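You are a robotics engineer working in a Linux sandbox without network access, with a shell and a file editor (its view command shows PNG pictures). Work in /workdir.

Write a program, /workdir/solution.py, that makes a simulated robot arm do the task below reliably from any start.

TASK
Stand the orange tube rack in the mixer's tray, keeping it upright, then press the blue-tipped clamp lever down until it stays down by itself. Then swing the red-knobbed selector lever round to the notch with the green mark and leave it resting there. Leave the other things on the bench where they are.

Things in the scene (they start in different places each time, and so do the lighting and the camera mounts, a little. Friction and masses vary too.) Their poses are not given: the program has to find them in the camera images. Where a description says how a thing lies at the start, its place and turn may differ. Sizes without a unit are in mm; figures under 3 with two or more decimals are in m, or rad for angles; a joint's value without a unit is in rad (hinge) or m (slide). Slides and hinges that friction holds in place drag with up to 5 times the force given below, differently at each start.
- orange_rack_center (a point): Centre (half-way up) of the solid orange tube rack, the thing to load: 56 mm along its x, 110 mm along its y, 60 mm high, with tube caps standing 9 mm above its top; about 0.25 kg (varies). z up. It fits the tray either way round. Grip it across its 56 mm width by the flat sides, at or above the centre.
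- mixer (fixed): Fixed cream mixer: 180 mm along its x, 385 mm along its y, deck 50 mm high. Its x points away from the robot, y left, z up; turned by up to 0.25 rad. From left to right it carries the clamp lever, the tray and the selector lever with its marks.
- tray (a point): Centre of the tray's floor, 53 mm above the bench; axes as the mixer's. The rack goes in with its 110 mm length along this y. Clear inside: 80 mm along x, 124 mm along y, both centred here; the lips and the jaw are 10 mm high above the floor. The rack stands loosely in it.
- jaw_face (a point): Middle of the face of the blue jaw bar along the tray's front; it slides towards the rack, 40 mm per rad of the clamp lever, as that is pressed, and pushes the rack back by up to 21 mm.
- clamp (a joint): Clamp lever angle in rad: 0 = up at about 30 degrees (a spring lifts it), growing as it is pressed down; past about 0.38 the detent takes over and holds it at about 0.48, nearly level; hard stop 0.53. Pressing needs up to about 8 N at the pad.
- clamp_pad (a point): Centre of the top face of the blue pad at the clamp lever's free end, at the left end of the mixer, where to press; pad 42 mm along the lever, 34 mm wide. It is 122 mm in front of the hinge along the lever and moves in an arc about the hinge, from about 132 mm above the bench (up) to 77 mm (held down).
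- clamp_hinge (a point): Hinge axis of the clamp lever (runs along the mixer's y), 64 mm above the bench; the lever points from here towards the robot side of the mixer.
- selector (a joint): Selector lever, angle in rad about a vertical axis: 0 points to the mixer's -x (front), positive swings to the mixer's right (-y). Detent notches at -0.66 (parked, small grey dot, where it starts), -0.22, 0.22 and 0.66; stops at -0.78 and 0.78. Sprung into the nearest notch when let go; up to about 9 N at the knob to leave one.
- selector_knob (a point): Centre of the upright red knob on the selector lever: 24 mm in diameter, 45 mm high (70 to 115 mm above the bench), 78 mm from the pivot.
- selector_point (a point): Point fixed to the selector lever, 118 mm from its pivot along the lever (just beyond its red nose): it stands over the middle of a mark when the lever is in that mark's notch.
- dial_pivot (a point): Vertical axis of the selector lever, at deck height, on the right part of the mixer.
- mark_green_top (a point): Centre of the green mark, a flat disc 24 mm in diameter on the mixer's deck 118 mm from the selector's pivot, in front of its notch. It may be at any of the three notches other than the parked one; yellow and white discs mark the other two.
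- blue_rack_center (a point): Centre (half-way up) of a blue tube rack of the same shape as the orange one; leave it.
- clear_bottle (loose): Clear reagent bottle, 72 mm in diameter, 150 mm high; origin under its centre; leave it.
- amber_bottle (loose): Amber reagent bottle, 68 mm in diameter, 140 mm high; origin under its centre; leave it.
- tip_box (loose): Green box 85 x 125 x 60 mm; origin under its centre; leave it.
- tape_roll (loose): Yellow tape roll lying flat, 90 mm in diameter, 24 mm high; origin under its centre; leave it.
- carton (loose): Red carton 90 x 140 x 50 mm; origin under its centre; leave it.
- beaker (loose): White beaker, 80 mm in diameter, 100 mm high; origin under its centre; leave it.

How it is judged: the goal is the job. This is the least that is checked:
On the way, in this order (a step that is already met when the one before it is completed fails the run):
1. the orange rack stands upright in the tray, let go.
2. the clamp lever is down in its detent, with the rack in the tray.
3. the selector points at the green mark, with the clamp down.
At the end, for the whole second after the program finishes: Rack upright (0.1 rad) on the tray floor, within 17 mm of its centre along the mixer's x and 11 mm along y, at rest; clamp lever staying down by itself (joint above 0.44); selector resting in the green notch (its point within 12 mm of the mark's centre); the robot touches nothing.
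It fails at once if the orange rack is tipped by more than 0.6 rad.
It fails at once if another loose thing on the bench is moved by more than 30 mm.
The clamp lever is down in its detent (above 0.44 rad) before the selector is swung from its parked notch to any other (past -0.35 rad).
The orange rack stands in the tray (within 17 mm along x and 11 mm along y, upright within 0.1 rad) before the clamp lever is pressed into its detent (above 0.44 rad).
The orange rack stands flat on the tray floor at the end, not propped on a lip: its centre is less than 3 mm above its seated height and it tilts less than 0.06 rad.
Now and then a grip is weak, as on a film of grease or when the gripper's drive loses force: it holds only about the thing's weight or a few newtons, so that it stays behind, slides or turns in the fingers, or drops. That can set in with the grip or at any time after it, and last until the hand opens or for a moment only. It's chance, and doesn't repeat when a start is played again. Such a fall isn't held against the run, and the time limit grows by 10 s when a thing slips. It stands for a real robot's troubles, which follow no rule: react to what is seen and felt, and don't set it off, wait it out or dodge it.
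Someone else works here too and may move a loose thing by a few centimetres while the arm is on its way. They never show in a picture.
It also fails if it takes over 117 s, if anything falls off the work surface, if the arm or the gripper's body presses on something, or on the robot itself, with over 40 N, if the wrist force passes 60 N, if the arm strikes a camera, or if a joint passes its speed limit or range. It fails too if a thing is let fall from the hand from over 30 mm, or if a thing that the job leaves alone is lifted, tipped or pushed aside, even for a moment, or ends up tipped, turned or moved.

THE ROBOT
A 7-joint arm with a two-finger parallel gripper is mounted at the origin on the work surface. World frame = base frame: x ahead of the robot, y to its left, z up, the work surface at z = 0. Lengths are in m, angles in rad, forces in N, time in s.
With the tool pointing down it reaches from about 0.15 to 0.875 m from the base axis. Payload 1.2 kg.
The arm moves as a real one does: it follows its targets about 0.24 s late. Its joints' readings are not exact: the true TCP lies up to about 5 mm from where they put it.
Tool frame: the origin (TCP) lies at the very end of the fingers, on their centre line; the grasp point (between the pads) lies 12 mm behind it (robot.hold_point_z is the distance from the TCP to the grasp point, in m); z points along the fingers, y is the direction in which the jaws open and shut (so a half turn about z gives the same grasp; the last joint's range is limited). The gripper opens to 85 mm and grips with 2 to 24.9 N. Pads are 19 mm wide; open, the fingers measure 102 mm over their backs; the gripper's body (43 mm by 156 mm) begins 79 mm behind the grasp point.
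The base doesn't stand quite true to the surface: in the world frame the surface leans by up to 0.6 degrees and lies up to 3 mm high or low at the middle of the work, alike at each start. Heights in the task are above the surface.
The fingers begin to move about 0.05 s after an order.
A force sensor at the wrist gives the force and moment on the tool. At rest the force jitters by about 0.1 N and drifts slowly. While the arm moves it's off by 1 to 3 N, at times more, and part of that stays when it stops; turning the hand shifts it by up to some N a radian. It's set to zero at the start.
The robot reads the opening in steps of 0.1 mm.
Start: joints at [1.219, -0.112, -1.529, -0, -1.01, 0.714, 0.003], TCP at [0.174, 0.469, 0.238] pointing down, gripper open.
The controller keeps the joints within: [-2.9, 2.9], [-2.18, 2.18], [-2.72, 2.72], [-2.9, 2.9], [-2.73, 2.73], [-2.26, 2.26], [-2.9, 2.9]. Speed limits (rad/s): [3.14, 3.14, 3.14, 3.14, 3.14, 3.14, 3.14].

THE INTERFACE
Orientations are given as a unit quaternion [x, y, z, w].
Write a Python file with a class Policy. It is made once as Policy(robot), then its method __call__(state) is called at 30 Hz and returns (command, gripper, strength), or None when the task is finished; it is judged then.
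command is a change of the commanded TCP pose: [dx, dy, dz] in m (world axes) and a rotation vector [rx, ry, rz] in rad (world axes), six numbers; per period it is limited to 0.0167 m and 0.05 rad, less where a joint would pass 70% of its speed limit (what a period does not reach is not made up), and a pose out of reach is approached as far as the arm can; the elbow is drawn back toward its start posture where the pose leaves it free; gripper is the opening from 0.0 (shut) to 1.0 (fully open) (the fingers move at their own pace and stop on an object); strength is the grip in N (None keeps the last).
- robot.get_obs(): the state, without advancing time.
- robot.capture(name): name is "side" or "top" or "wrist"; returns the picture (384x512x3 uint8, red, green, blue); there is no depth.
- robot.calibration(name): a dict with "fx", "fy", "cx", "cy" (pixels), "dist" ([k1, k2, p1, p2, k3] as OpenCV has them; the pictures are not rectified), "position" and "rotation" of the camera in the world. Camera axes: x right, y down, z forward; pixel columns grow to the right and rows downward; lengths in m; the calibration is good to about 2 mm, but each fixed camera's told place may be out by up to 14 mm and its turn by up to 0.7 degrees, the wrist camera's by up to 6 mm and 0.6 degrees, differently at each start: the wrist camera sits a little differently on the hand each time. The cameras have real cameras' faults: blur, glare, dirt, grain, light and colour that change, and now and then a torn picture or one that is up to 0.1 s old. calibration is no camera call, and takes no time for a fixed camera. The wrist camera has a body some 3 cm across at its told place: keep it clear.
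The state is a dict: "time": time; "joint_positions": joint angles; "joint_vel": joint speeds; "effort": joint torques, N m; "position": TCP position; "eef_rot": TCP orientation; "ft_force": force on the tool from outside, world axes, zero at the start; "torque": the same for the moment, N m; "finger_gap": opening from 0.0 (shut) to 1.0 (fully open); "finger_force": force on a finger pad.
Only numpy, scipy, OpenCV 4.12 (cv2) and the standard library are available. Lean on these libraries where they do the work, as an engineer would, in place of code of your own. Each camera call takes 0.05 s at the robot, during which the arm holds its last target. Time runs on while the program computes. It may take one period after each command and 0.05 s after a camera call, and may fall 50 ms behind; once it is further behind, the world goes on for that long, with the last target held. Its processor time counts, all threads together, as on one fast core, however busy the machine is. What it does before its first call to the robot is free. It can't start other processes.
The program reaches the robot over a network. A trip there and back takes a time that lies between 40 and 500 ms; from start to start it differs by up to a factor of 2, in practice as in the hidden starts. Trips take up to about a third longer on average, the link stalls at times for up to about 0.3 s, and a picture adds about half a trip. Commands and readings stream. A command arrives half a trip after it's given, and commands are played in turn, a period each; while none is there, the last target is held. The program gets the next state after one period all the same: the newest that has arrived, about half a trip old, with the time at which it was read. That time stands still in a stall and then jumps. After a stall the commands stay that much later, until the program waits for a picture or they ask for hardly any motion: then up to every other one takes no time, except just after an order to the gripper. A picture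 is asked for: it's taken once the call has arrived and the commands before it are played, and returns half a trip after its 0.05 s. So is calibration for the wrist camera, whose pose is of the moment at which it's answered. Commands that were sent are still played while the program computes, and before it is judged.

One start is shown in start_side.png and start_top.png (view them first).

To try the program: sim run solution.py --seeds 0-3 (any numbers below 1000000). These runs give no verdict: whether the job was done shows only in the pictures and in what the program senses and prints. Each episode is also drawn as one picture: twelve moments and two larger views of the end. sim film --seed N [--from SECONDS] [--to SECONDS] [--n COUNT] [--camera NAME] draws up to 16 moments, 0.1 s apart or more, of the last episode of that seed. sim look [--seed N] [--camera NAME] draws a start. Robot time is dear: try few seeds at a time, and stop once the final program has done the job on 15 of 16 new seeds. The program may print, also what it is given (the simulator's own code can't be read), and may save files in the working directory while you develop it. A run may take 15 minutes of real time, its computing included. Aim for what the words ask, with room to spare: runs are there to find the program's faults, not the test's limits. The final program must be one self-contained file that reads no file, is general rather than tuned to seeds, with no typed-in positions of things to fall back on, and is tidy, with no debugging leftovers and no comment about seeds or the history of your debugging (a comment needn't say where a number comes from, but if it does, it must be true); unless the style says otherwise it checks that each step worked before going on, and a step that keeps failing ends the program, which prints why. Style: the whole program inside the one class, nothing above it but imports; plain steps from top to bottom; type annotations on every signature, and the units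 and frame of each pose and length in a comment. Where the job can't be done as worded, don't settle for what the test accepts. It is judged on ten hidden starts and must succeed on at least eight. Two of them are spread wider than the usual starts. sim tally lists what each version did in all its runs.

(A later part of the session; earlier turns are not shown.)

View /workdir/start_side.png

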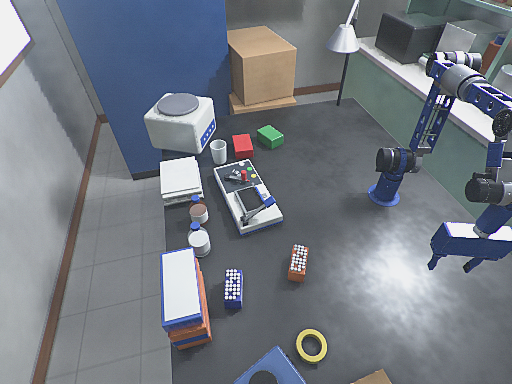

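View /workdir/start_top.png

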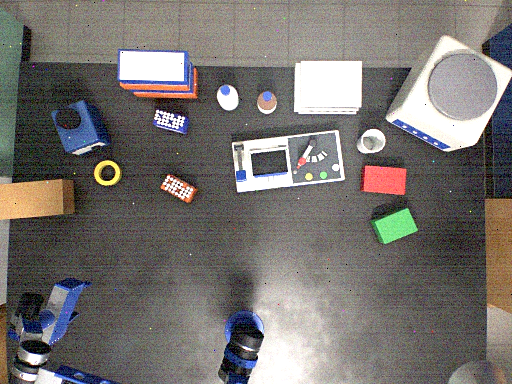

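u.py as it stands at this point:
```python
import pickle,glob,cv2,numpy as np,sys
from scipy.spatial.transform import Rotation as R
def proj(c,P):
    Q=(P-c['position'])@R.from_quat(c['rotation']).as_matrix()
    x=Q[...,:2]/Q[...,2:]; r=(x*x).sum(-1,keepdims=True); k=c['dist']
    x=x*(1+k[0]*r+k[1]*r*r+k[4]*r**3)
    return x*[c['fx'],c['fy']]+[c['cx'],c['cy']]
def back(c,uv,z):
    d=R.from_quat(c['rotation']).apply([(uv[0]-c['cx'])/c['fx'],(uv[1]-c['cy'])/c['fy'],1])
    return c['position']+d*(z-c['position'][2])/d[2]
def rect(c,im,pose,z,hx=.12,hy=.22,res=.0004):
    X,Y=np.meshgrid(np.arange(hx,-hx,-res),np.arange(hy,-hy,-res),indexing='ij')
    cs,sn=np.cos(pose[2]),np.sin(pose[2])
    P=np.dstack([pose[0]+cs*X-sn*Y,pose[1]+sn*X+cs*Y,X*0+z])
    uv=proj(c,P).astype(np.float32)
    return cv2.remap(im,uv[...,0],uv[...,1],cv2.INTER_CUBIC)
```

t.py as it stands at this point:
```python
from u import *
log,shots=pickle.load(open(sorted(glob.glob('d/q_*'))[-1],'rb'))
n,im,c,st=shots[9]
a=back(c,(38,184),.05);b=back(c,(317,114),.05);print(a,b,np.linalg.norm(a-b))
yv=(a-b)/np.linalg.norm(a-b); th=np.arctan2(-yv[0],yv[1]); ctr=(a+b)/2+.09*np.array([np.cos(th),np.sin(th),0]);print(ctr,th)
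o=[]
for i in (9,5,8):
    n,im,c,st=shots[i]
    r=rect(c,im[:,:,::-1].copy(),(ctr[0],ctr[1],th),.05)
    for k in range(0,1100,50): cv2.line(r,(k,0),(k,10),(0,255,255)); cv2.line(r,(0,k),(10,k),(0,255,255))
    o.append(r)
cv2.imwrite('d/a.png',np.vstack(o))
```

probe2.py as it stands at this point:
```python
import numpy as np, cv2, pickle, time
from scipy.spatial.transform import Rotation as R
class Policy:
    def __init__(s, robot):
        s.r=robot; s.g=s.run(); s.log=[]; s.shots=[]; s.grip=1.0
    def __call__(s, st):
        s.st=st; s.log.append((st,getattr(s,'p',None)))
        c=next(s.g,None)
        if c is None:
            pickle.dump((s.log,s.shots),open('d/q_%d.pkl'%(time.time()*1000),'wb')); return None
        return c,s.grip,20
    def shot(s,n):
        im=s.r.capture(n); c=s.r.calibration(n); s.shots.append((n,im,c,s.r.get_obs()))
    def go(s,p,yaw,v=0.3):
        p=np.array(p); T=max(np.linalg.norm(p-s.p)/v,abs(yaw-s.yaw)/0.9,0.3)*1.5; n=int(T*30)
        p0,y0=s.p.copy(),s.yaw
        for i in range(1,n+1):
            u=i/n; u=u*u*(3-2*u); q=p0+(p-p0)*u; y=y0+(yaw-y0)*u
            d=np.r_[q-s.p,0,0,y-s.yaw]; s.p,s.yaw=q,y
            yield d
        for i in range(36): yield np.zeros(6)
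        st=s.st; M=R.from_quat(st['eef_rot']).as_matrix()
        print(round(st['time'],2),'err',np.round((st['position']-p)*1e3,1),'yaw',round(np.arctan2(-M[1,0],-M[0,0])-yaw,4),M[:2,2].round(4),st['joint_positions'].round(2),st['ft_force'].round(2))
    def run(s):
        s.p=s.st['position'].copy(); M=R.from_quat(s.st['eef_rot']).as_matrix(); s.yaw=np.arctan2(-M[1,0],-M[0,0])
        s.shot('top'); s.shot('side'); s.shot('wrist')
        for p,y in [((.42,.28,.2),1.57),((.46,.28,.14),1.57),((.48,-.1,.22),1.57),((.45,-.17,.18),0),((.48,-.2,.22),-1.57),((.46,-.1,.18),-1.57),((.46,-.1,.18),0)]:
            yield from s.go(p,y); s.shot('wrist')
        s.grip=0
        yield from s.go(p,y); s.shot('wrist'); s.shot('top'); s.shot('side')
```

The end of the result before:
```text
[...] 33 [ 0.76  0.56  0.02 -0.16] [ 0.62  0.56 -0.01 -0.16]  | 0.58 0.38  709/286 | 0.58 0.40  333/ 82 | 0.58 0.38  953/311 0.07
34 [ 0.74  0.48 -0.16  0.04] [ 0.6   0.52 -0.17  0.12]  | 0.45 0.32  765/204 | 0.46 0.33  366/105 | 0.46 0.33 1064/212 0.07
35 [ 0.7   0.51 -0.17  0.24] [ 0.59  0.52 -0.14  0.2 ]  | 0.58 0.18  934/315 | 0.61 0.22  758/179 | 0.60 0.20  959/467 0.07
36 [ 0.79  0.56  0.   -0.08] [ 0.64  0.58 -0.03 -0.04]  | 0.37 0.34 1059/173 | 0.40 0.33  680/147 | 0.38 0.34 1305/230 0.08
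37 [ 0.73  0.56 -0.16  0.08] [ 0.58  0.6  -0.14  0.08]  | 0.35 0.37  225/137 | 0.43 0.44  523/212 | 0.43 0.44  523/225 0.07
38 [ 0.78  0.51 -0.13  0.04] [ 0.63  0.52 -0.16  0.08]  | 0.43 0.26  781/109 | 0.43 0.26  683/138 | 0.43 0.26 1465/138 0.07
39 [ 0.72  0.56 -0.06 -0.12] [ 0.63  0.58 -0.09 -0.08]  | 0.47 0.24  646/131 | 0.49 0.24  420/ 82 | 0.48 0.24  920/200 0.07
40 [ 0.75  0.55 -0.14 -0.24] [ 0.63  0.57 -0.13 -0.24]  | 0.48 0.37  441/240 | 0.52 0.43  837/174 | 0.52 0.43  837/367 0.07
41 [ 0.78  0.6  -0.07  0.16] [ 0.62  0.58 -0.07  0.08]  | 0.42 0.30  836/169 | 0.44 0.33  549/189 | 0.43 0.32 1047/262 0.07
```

```bash
cd /workdir; python3 - <<'E'
u=open('u.py').read(); c=open('c.py').read(); c=c[c.index('def plan'):c.index('out=[]')]
p=open('probe2.py').read(); p=p[:p.index("        for p,y in")].replace('range(36)','range(24)').replace("'d/q_%d","'d/r_%d").replace("; s.shot('wrist')\n","\n")
p+='''        m=mixer(s.shots[0][2],s.shots[0][1]); th=m[3]
        r=[rack(x[2],x[1]) for x in s.shots[:2]]; _,a,_,(j,i)=cv2.minMaxLoc(r[0][0]+r[1][0]); rx,ry=r[0][1][i,j],r[0][2][i,j]
        W=lambda x,y,z:(m[1]+np.cos(th)*x-np.sin(th)*y,m[2]+np.sin(th)*x+np.cos(th)*y,z)
        print(m,rx,ry)
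        for p,y in [((rx-.06*np.cos(1),ry-.06*np.sin(1),.2),1.0),((rx,ry,.13),1.0),((rx,ry,.2),1.0),(W(0,.06,.2),th+1.57),(W(0,-.12,.18),th+1.57),(W(-.06,0,.2),th),(W(0,0,.19),th-1.57)]:
            yield from s.go(p,y); s.shot('wrist')
'''
open('probe3.py','w').write(u+c+p)
E
sim run probe3.py --seeds 9 ; sim run probe3.py --seeds 11;sim run probe3.py --seeds 19; python3 - <<'E'
from u import *
rows=[]
for f in sorted(glob.glob('d/r_*')):
    log,shots=pickle.load(open(f,'rb'))
    ims=[s[1][:,:,::-1] for s in shots]
    rows+=[np.hstack([ims[2],ims[3],ims[5]]),np.hstack(ims[6:9])]
cv2.imwrite('d/a.png',np.vstack(rows))
E
```

View /workdir/d/a.png

```text
seed 9: ran (23.22 s, 0.05 s of it while the program computed)
  peaks (forces smoothed over 0.04 s; joint_speed as a share of its limit): {'wrist_N': 1.45, 'joint_speed': 0.31}; upsets: ['orange_rack was moved 22 mm at 3.7 s']
  printed:
    [ 0.68364412  0.604      -0.12        0.12      ] 0.40400000000000025 0.44400000000000095
    2.62 err [1.  1.4 2.5] yaw -0.0018 [-0.0003  0.0007] [ 0.82 -0.   -1.5   0.   -0.95  0.69 -0.18] [-0.55 -0.56 -0.27]
    4.52 err [2.  0.5 3.3] yaw -0.0027 [0.0008 0.0007] [ 0.83  0.17 -1.46 -0.   -0.86  0.65 -0.16] [-0.55 -0.58 -0.05]
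    6.39 err [1.8 0.7 1.1] yaw -0.0025 [-0.0006 -0.0006] [ 0.83  0.15 -1.35  0.   -0.9   0.74 -0.16] [-0.52 -0.89 -0.58]
    10.57 err [1.7 1.7 2.3] yaw -0.0013 [-0.0002  0.0001] [-0.1   0.15 -1.35  0.   -0.9   0.74 -1.78] [-0.17  1.41 -0.27]
    12.98 err [2.1 2.4 2.6] yaw -0.0029 [0.0005 0.0001] [-0.36  0.31 -1.21  0.   -0.83  0.79 -2.05] [-0.17  1.    0.07]
    17.08 err [2.  0.6 2.4] yaw -0.0022 [-0.0001 -0.0001] [-0.22  0.05 -1.45 -0.   -0.93  0.71 -0.34] [-2.26 -2.54 -0.09]
    21.15 err [1.8 0.8 2.2] yaw -0.0016 [ 0. -0.] [-0.19  0.19 -1.33 -0.   -0.88  0.75  1.26] [-5.92  0.04 -0.3 ]
seed 9 drawn, picture: /workdir/pics/film_4_9.png
1 run
seed 11: ran (25.72 s)
  peaks (forces smoothed over 0.04 s; joint_speed as a share of its limit): {'wrist_N': 1.29, 'joint_speed': 0.32}
  printed:
    [ 0.60081118  0.48       -0.208      -0.24      ] 0.4320000000000003 0.2800000000000008
    3.43 err [0.8 0.9 1.9] yaw -0.0028 [-0.001  -0.0008] [ 0.53 -0.2  -1.68 -0.   -1.03  0.64 -0.47] [-0.09 -0.04  0.09]
    5.68 err [ 1.3 -0.3  4.1] yaw -0.0033 [0.0003 0.0005] [ 0.58 -0.04 -1.67  0.   -0.93  0.58 -0.42] [-0.52 -0.25 -0.19]
    7.95 err [1.9 0.8 0.4] yaw -0.0027 [-0.0002 -0.0002] [ 0.58 -0.06 -1.56  0.   -0.97  0.67 -0.42] [-0.71  0.25  0.1 ]
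    11.82 err [1.2 1.5 2.4] yaw -0.0031 [-0.0002 -0.0002] [-0.29 -0.06 -1.56 -0.   -0.97  0.67 -1.61] [ 0.41 -0.35  0.34]
    14.42 err [2.2 3.4 2.6] yaw -0.0086 [0.0008 0.0011] [-0.61  0.04 -1.5   0.   -0.93  0.68 -1.94] [-0.12 -0.38  0.15]
    18.92 err [2.4 1.1 2.6] yaw 0.0005 [-0.0002 -0.0002] [-0.42 -0.19 -1.67 -0.   -1.03  0.64 -0.18] [-1.61  2.16  0.42]
    23.3 err [1.5 0.7 2. ] yaw 0.0002 [ 0.0001 -0.    ] [-0.4  -0.04 -1.56 -0.   -0.96  0.66  1.41] [ 0.41  3.91 -0.04]
seed 11 drawn, picture: /workdir/pics/film_5_11.png
1 run
seed 19: ran (24.61 s)
  peaks (forces smoothed over 0.04 s; joint_speed as a share of its limit): {'wrist_N': 1.47, 'joint_speed': 0.33}
  printed:
    [ 0.77767646  0.56        0.068      -0.2       ] 0.42400000000000027 0.2760000000000008
    3.41 err [-1.2  2.9  1.4] yaw -0.0012 [-0.0024 -0.0007] [ 0.53 -0.23 -1.7   0.   -1.04  0.64 -0.47] [ 0.47 -0.37 -0.14]
    5.64 err [ 1.3 -0.3  3.6] yaw -0.0033 [0.0002 0.    ] [ 0.58 -0.07 -1.69 -0.   -0.94  0.58 -0.42] [-0.16 -0.19 -0.25]
    7.91 err [1.9 0.7 0.6] yaw -0.0027 [-0.0003 -0.0003] [ 0.58 -0.09 -1.58 -0.   -0.98  0.67 -0.42] [ 0.06 -0.34 -0.43]
    10.72 err [0.7 0.4 3. ] yaw -0.0071 [ 0.0008 -0.    ] [ 0.22  0.11 -1.39 -0.   -0.91  0.73 -1.14] [-0.12  0.2  -0.48]
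    13.41 err [2.5 3.6 3.1] yaw -0.0092 [-0.0024  0.0011] [-0.08  0.   -1.53  0.   -0.94  0.67 -1.44] [-0.8   0.28  0.15]
    17.69 err [ 2.7 -0.5  2.3] yaw 0.011 [ 0.0017 -0.0003] [ 0.16 -0.08 -1.57 -0.   -0.98  0.67  0.35] [ 0.91 -1.18 -0.76]
    22.11 err [1.5 1.  2. ] yaw 0.002 [0.0001 0.    ] [ 0.13  0.06 -1.46 -0.   -0.92  0.7   1.89] [-0.57 -2.15 -0.57]
seed 19 drawn, picture: /workdir/pics/film_6_19.png
1 run
```

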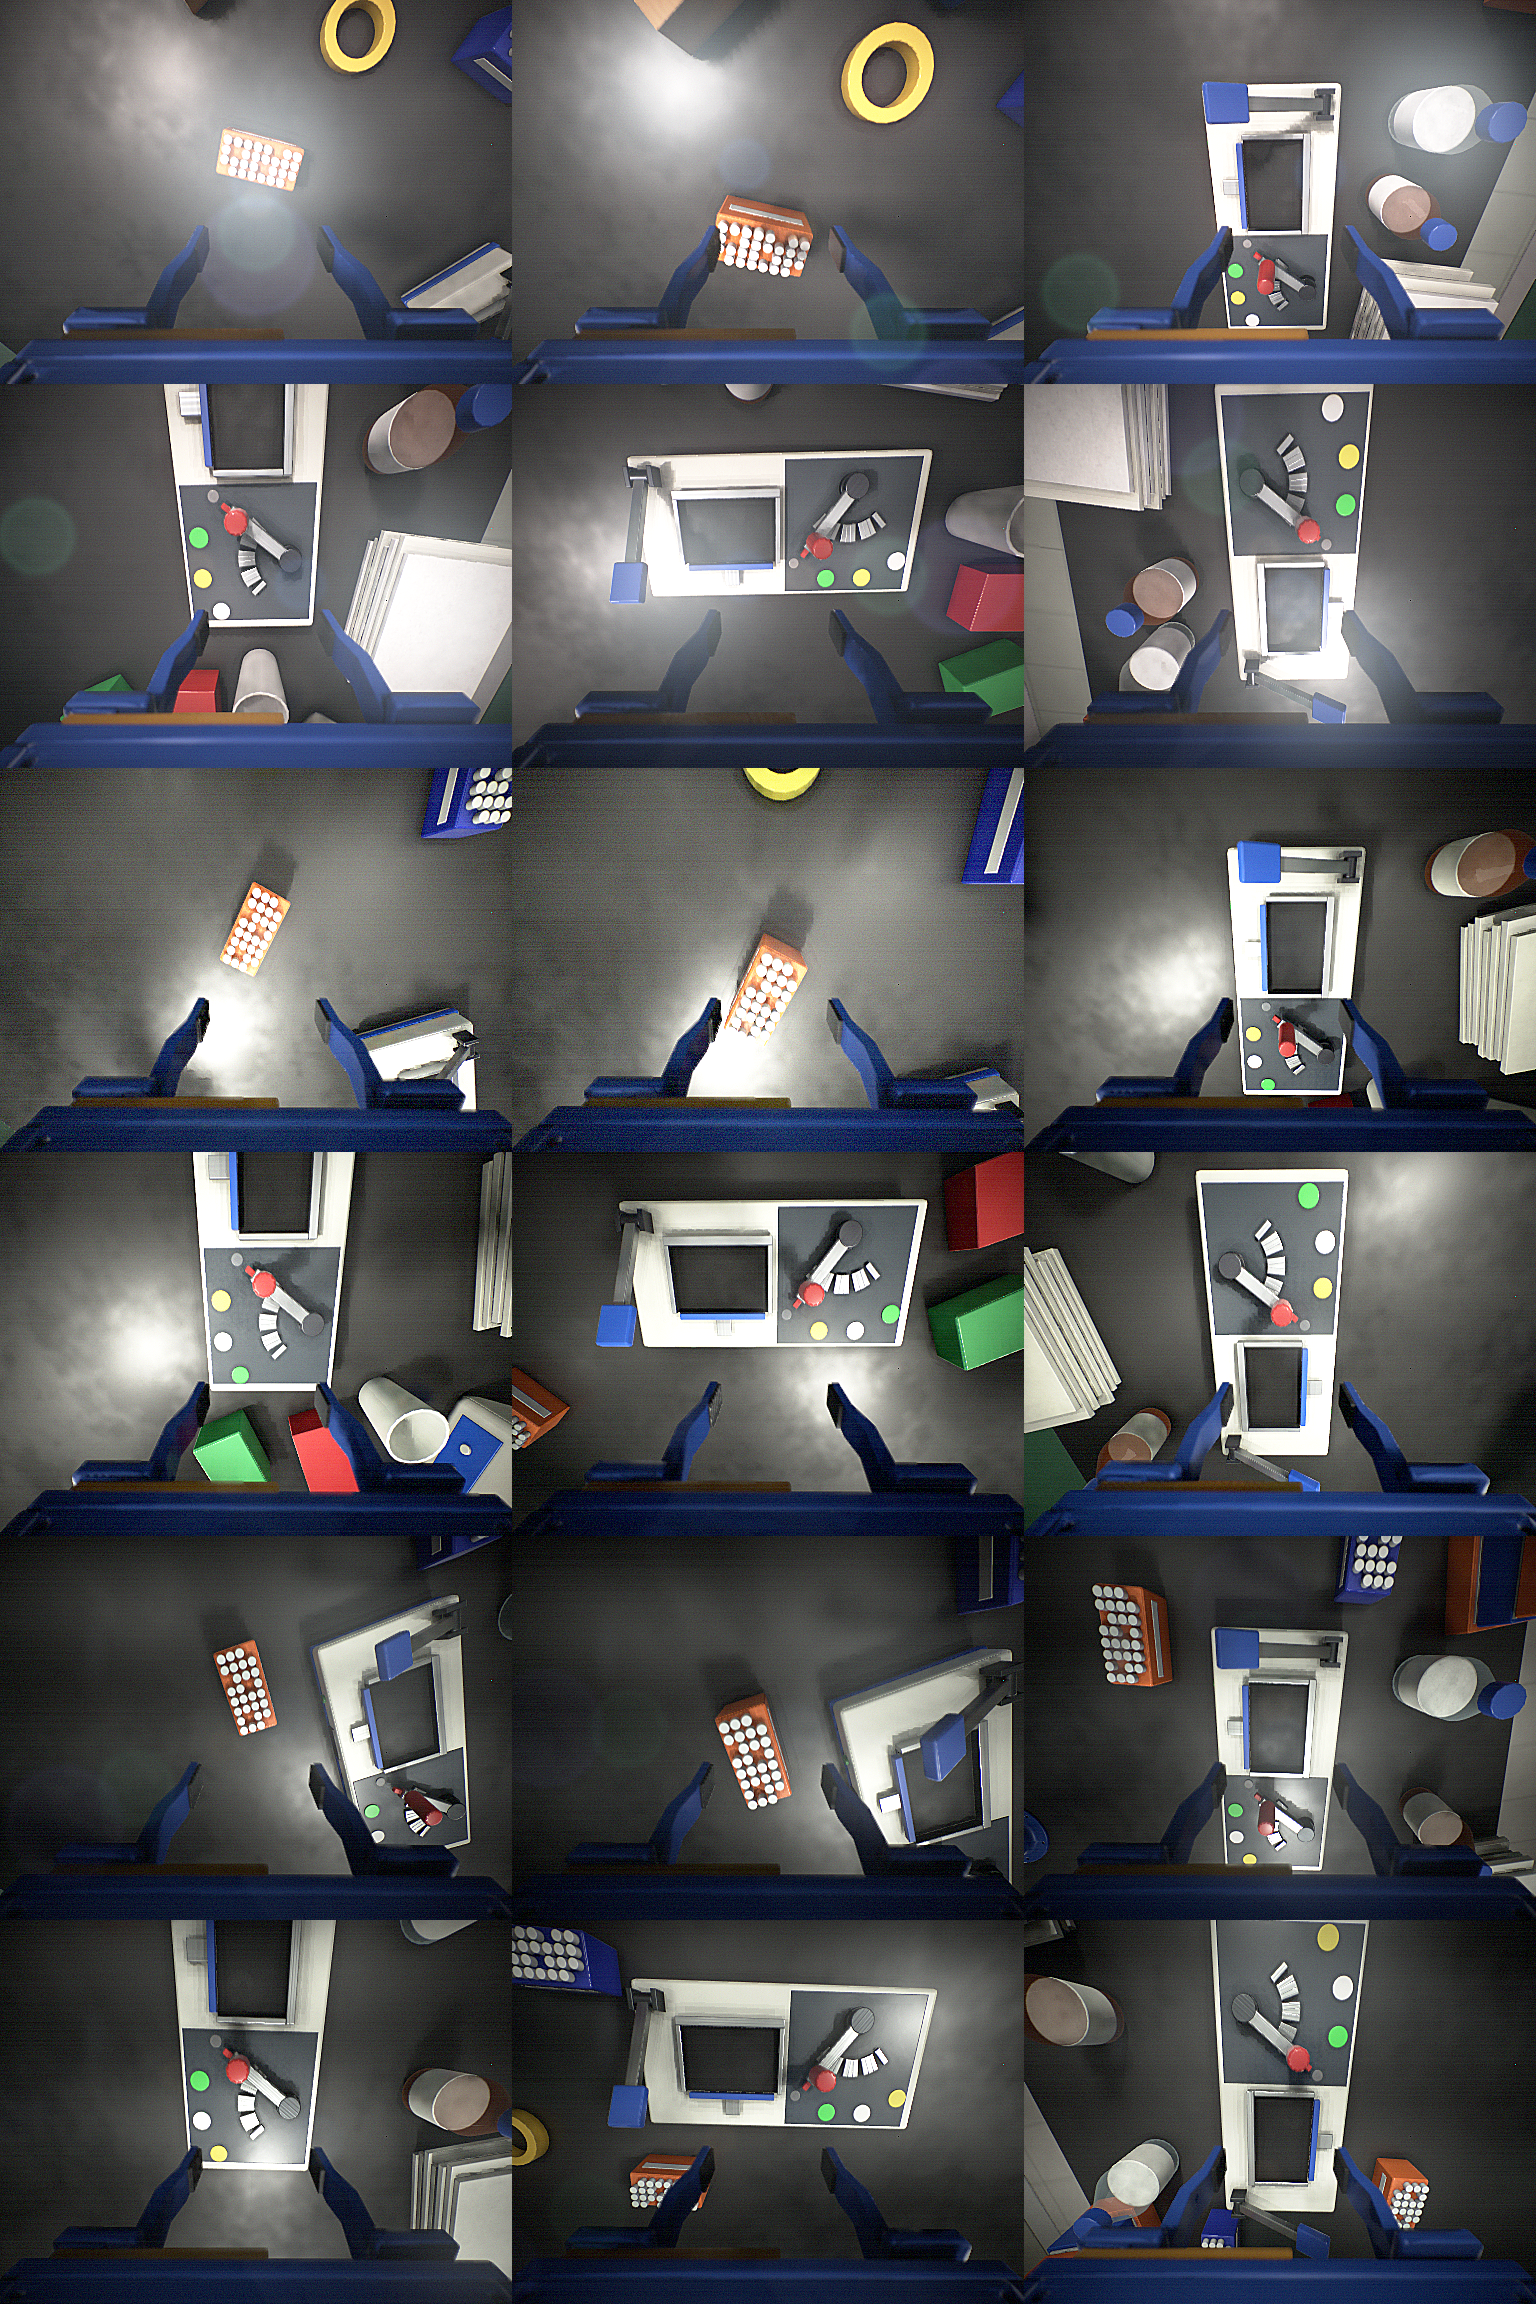

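```bash
cd /workdir; cat > cal.py <<'E'
from u import *
from scipy.optimize import least_squares
src=open('c.py').read(); exec(src[src.index('def plan'):src.index('out=[]')])
def T(p,r): 
    M=np.eye(4);M[:3,:3]=R.from_rotvec(r).as_matrix();M[:3,3]=p;return M
def TQ(p,q): return T(p,R.from_quat(q).as_rotvec())
ap=lambda M,P:P@M[:3,:3].T+M[:3,3]
def pj(cam,P):
    Q=(P-cam[:3,3])@cam[:3,:3]; return Q[:,:2]/Q[:,2:]*[215.68,230.688]+[255.244,190.476]
def model(g):
    x0,x1,y0,y1,hx,hy,px,py=g[:8]; P=[];O=[]
    def rect_(a,b,c,d,z,sg,n=14):
        for t in np.linspace(.07,.93,n):
            for p,o in (((a,c+(d-c)*t),(-1,0)),((b,c+(d-c)*t),(1,0)),((a+(b-a)*t,c),(0,-1)),((a+(b-a)*t,d),(0,1))):
                P.append((*p,z));O.append((sg*o[0],sg*o[1],0))
    rect_(x0,x1,y0,y1,.0505,-1,20); rect_(-hx,hx,-hy,hy,.049,1)
    for s in (-.22,.22,.66):
        for a in np.arange(12)*np.pi/6:
            P.append((px-.118*np.cos(s)+.012*np.cos(a),py-.118*np.sin(s)+.012*np.sin(a),.051));O.append((np.cos(a),np.sin(a),0))
    return np.array(P),np.array(O)
def match(g,cam,P,O,r):
    uv=pj(cam,P); t=pj(cam,P+1e-3*np.cross(O,[0,0,1]))-uv; t/=np.linalg.norm(t,axis=1)[:,None]; n=t[:,::-1]*[1,-1]
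    n*=np.sign(((pj(cam,P+1e-3*O)-uv)*n).sum(1))[:,None]
    s=np.arange(-r,r+.1,.25); q=(uv[:,None]+s[None,:,None]*n[:,None]).astype(np.float32)
    f=lambda q:cv2.remap(g,q[...,0],q[...,1],cv2.INTER_CUBIC)
    nn=n[:,None].astype(np.float32)*.5
    d=f(q-nn)-f(q+nn); k=d.argmax(1); ok=(d.max(1)>12)&(k>0)&(k<len(s)-1)&(uv[:,1]>4)&(uv[:,1]<305)&(uv[:,0]>4)&(uv[:,0]<508)
    return uv+s[k][:,None]*n,n,ok
runs=[]
for f in sorted(glob.glob('d/r_*')):
    log,sh=pickle.load(open(f,'rb')); m=mixer(sh[7][2],sh[7][1]); print(m)
    vs=[(cv2.GaussianBlur(s[1][...,1].astype(np.float32),(0,0),.7),TQ(s[2]['position'],s[2]['rotation']),s[1]) for s in sh[5:9]]
    runs.append((m,vs))
g0=np.array([-.083,.083,-.178,-.007,.088,.189,.048,-.092])
x=np.r_[g0,np.concatenate([np.r_[m[1],m[2],0,0,0,m[3],np.zeros(6),0] for m,_ in runs])]
def parts(x,i):
    p=x[8+13*i:8+13*i+13]; return T(p[:3],p[3:6]),T(p[6:9],p[9:12]),p
for it,r in enumerate([12,10,8,5,4,3,2,2]):
    P,O=model(x);M=[]
    for i,(m,vs) in enumerate(runs):
        W,E,p=parts(x,i); M.append([match(g,c@E,ap(W,P),O@W[:3,:3].T,r) for g,c,_ in vs])
    def res(x,rep=False):
        P,O=model(x);o=[(x[:8]-g0)*(1e5 if it<4 else 50)]
        for i,(m,vs) in enumerate(runs):
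            W,E,p=parts(x,i)
            for (g,c,_),(q,n,ok) in zip(vs,M[i]):
                e=(((pj(c@E,ap(W,P))-q)*n).sum(1)+p[12])[ok]; o.append(e)
                if rep: print(i,ok.sum(),np.median(abs(e)).round(2))
            o+=[p[3:5]/.005,p[6:9]/.003,p[9:12]/.006,p[2:3]/.01]
        return np.concatenate(o)
    x=least_squares(res,x,loss='cauchy',f_scale=r/4,x_scale='jac',max_nfev=10).x
res(x,True);np.set_printoptions(suppress=True,linewidth=200);print((x[:8]*1e3).round(1));print((x[8:].reshape(-1,13)*1e3).round(1))
pickle.dump([[(np.linalg.inv(parts(x,i)[0])@c@parts(x,i)[1],im) for g,c,im in vs] for i,(m,vs) in enumerate(runs)],open('d/cal.pkl','wb'))
E
python3 cal.py
```

```text
[ 0.65417081  0.596      -0.136       0.12      ]
[ 0.74885297  0.488      -0.216      -0.24      ]
[ 0.69422847  0.552       0.052      -0.24      ]
0 72 0.3
0 147 0.2
0 164 0.2
0 152 0.21
1 105 0.26
1 149 0.23
1 168 0.26
1 168 0.25
2 103 0.26
2 147 0.23
2 165 0.26
2 130 0.24
[ -83.9   81.8 -179.8   -8.2   88.4  190.8   49.4  -93.9]
[[ 593.6 -129.7    6.3   -2.5    1.7  141.8   -2.    -0.7    0.    -7.4   -1.7   -6.5   47.1]
 [ 496.8 -209.9    0.8   -5.7    8.2 -241.8   -0.8   -7.1   -0.    -4.3   -7.7    1.7  257.5]
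 [ 552.7   51.1    4.8   -4.4    1.4 -227.7    0.6   -3.4    0.1   -7.8    7.2   -1.3   -1.7]]
```

```bash
cd /workdir; cat > t.py <<'E'
from u import *
D=pickle.load(open('d/cal.pkl','rb'))
def C(M): return dict(position=M[:3,3],rotation=R.from_matrix(M[:3,:3]).as_quat(),fx=215.68,fy=230.688,cx=255.244,cy=190.476,dist=np.zeros(5))
def panel(i,j,z):
    M,im=D[i][j]; r=rect(C(M),im[:,:,::-1].copy(),(0,.1,0),z,hx=.1,hy=.11,res=.0004)
    for k in range(0,560,25): cv2.line(r,(k,0),(k,8+8*(k%125==25)),(0,0,255)); cv2.line(r,(0,k),(8+8*(k%125==0),k),(0,0,255))
    cv2.putText(r,'%d %d z%.3f cam %.2f %.2f'%(i,j,z,M[0,3],M[1,3]),(20,490),0,.5,(0,255,255));return r
cv2.imwrite('d/a.png',np.vstack([np.hstack([panel(i,j,.063) for i,j in((1,0),(2,0),(2,2))]),np.hstack([panel(i,j,.132) for i,j in((1,0),(2,0),(2,2))]),np.hstack([panel(i,j,.063) for i,j in((0,0),(1,2),(1,3))])]))
E
python3 t.py
```

View /workdir/d/a.png

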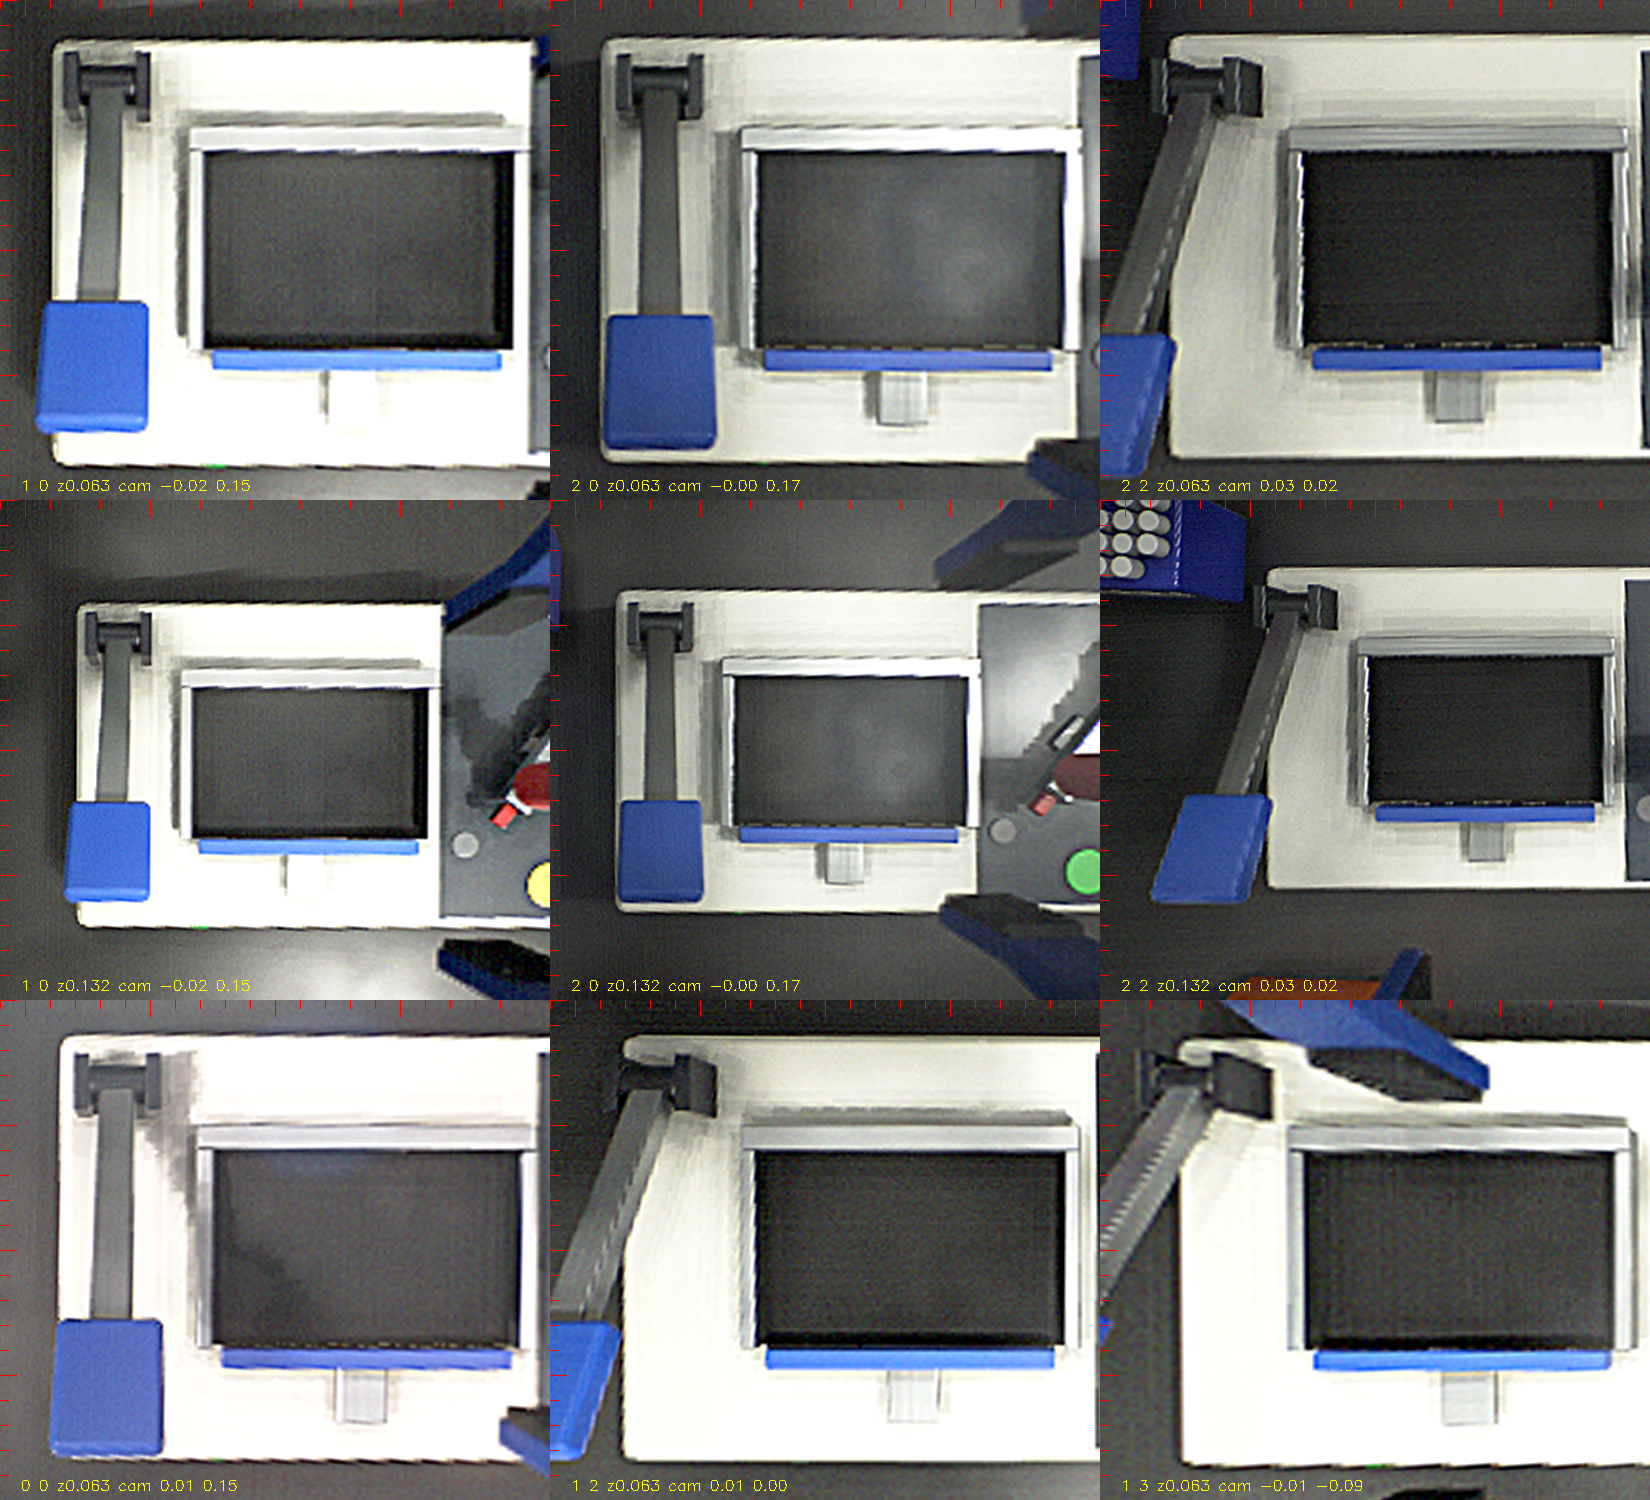

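```bash
cd /workdir; cat > t.py <<'E'
from u import *
np.set_printoptions(suppress=True,linewidth=200)
fs=sorted(glob.glob('d/r_*'))
log,sh=pickle.load(open(fs[1],'rb'))
for st,p in log[1:6]+log[85:165:2]: print(round(st['time'],2),((st['position']-p)*1e3).round(1),p.round(4),abs(st['joint_vel']).max().round(3),st['ft_force'].round(2))
o=[]
for f in fs:
    log,sh=pickle.load(open(f,'rb'));r=[]
    for k,(y,x) in ((2,(100,190)),(3,(160,180))):
        im=sh[k][1][y:y+120,x:x+130].astype(np.float32)
        c=np.clip(im[...,0]-(im[...,1]+im[...,2])/2+30,0,255)*1.5
        r+=[im[...,::-1],np.dstack([c]*3)]
    o.append(np.hstack(r))
cv2.imwrite('d/a.png',cv2.resize(np.vstack(o),None,fx=3.3,fy=3.3,interpolation=cv2.INTER_CUBIC))
E
python3 t.py
```

View /workdir/d/a.png

```text
0.97 [-0.2  0.3  0.1] [0.172  0.4678 0.2361] 0.001 [-0.11 -0.16  0.08]
1.0 [-1.1  1.1  0.2] [0.1729 0.4669 0.236 ] 0.002 [ 0.04 -0.21  0.17]
1.11 [-2.4  2.5  0.4] [0.1742 0.4655 0.2358] 0.001 [-0.09 -0.27  0.07]
1.14 [-4.3  4.5  0.7] [0.1761 0.4635 0.2355] 0.001 [ 0.14 -0.08 -0.01]
1.18 [-6.6  6.9  1.1] [0.1784 0.4611 0.2351] 0.001 [ 0.03 -0.28 -0.03]
4.76 [-29.9 -48.9  71.1] [0.4315 0.2791 0.1312] 0.001 [-0.39 -0.07  0.24]
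4.82 [-30.4 -49.7  72.3] [0.432 0.28  0.13 ] 0.004 [-0.42 -0.12  0.16]
4.88 [-30.4 -49.7  72.3] [0.432 0.28  0.13 ] 0.003 [-0.36 -0.08  0.18]
5.03 [-28.2 -47.8  68.1] [0.432 0.28  0.13 ] 0.179 [-0.86 -1.41  0.79]
5.1 [-22.7 -43.4  61.5] [0.432 0.28  0.13 ] 0.3 [-1.72 -0.12  1.38]
5.18 [-15.8 -34.8  48.7] [0.432 0.28  0.13 ] 0.383 [-0.55  0.27  0.62]
5.25 [-10.8 -25.   38.1] [0.432 0.28  0.13 ] 0.344 [-0.67  0.26  0.88]
5.3 [ -8.5 -18.9  30.3] [0.432 0.28  0.13 ] 0.345 [-1.08  0.12  0.34]
5.37 [ -5.7 -11.8  20.4] [0.432 0.28  0.13 ] 0.292 [-0.47  0.87 -0.17]
5.4 [-4.1 -9.6 16.4] [0.432 0.28  0.13 ] 0.246 [0.16 0.08 0.27]
5.47 [-2.1 -5.8 10.6] [0.432 0.28  0.13 ] 0.161 [-0.45  0.24 -0.85]
5.58 [ 0.2 -1.8  5.7] [0.432 0.28  0.13 ] 0.065 [-0.52 -0.13  0.21]
5.65 [ 1.  -0.6  4.5] [0.432 0.28  0.13 ] 0.038 [-0.4   0.19 -0.2 ]
6.73 [2.  0.9 1.2] [0.432  0.28   0.1312] 0.0 [-0.38 -0.07  0.3 ]
6.8 [ 2.   0.9 -7.1] [0.432  0.28   0.1395] 0.001 [-0.39 -0.26  0.27]
6.88 [  2.    0.9 -20.7] [0.432  0.28   0.1531] 0.001 [-0.45 -0.12  0.35]
6.94 [  2.    0.9 -36.6] [0.432 0.28  0.169] 0.001 [-0.38 -0.18  0.22]
7.0 [  2.    0.9 -51.8] [0.432  0.28   0.1842] 0.001 [-0.25 -0.13  0.31]
7.07 [  2.    0.9 -63.1] [0.432  0.28   0.1955] 0.001 [-0.44 -0.2   0.18]
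7.14 [  2.    0.9 -67.6] [0.432 0.28  0.2  ] 0.001 [-0.35 -0.3   0.36]
7.2 [  2.    0.8 -67.5] [0.432 0.28  0.2  ] 0.021 [-0.46 -0.27  0.04]
7.27 [  2.1   0.9 -66.1] [0.432 0.28  0.2  ] 0.06 [ 0.1   0.38 -0.27]
7.33 [  1.8   0.8 -63.3] [0.432 0.28  0.2  ] 0.11 [-0.76 -0.15 -1.08]
7.42 [  1.2   0.4 -54.9] [0.432 0.28  0.2  ] 0.217 [-1.15 -0.16 -0.99]
7.47 [  1.7   0.7 -45.4] [0.432 0.28  0.2  ] 0.276 [-1.2 -0.  -0.9]
7.54 [  2.6   1.2 -32.8] [0.432 0.28  0.2  ] 0.297 [-1.05 -0.16 -0.13]
7.59 [  2.9   1.5 -23.6] [0.432 0.28  0.2  ] 0.269 [-0.9  -0.05 -0.21]
7.62 [  3.1   1.6 -18.1] [0.432 0.28  0.2  ] 0.234 [-1.21  0.02  0.66]
7.69 [ 3.2  1.6 -9.8] [0.432 0.28  0.2  ] 0.154 [-0.7   0.54  1.25]
7.78 [ 2.6  1.3 -3.6] [0.432 0.28  0.2  ] 0.074 [ 0.04 -0.32  0.65]
7.88 [ 2.1  0.9 -0.6] [0.432 0.28  0.2  ] 0.034 [-0.55 -0.08  0.08]
7.95 [1.9 0.8 0.4] [0.432 0.28  0.2  ] 0.021 [-0.71  0.25  0.1 ]
8.91 [1.7 2.  2.3] [0.4322 0.2788 0.2   ] 0.001 [-0.5  -0.27 -0.1 ]
8.97 [1.2 5.5 2.3] [0.4327 0.2753 0.2   ] 0.001 [-0.49 -0.23  0.08]
9.04 [ 0.4 11.1  2.3] [0.4335 0.2697 0.2   ] 0.001 [-0.51 -0.29 -0.06]
9.11 [-0.7 18.7  2.3] [0.4346 0.2621 0.2   ] 0.001 [-0.43 -0.22 -0.05]
9.18 [-2.1 28.2  2.3] [0.436  0.2526 0.2   ] 0.002 [-0.42 -0.28 -0.05]
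9.25 [-3.7 39.3  2.3] [0.4376 0.2415 0.2   ] 0.001 [-0.5  -0.33  0.02]
9.29 [-5.5 52.   2.3] [0.4394 0.2288 0.2   ] 0.002 [-0.43 -0.22 -0.11]
9.36 [-7.6 66.1  2.3] [0.4415 0.2147 0.2   ] 0.001 [-0.46 -0.21 -0.04]
[ WARN:0@0.298] global loadsave.cpp:1063 imwrite_ Unsupported depth image for selected encoder is fallbacked to CV_8U.
```

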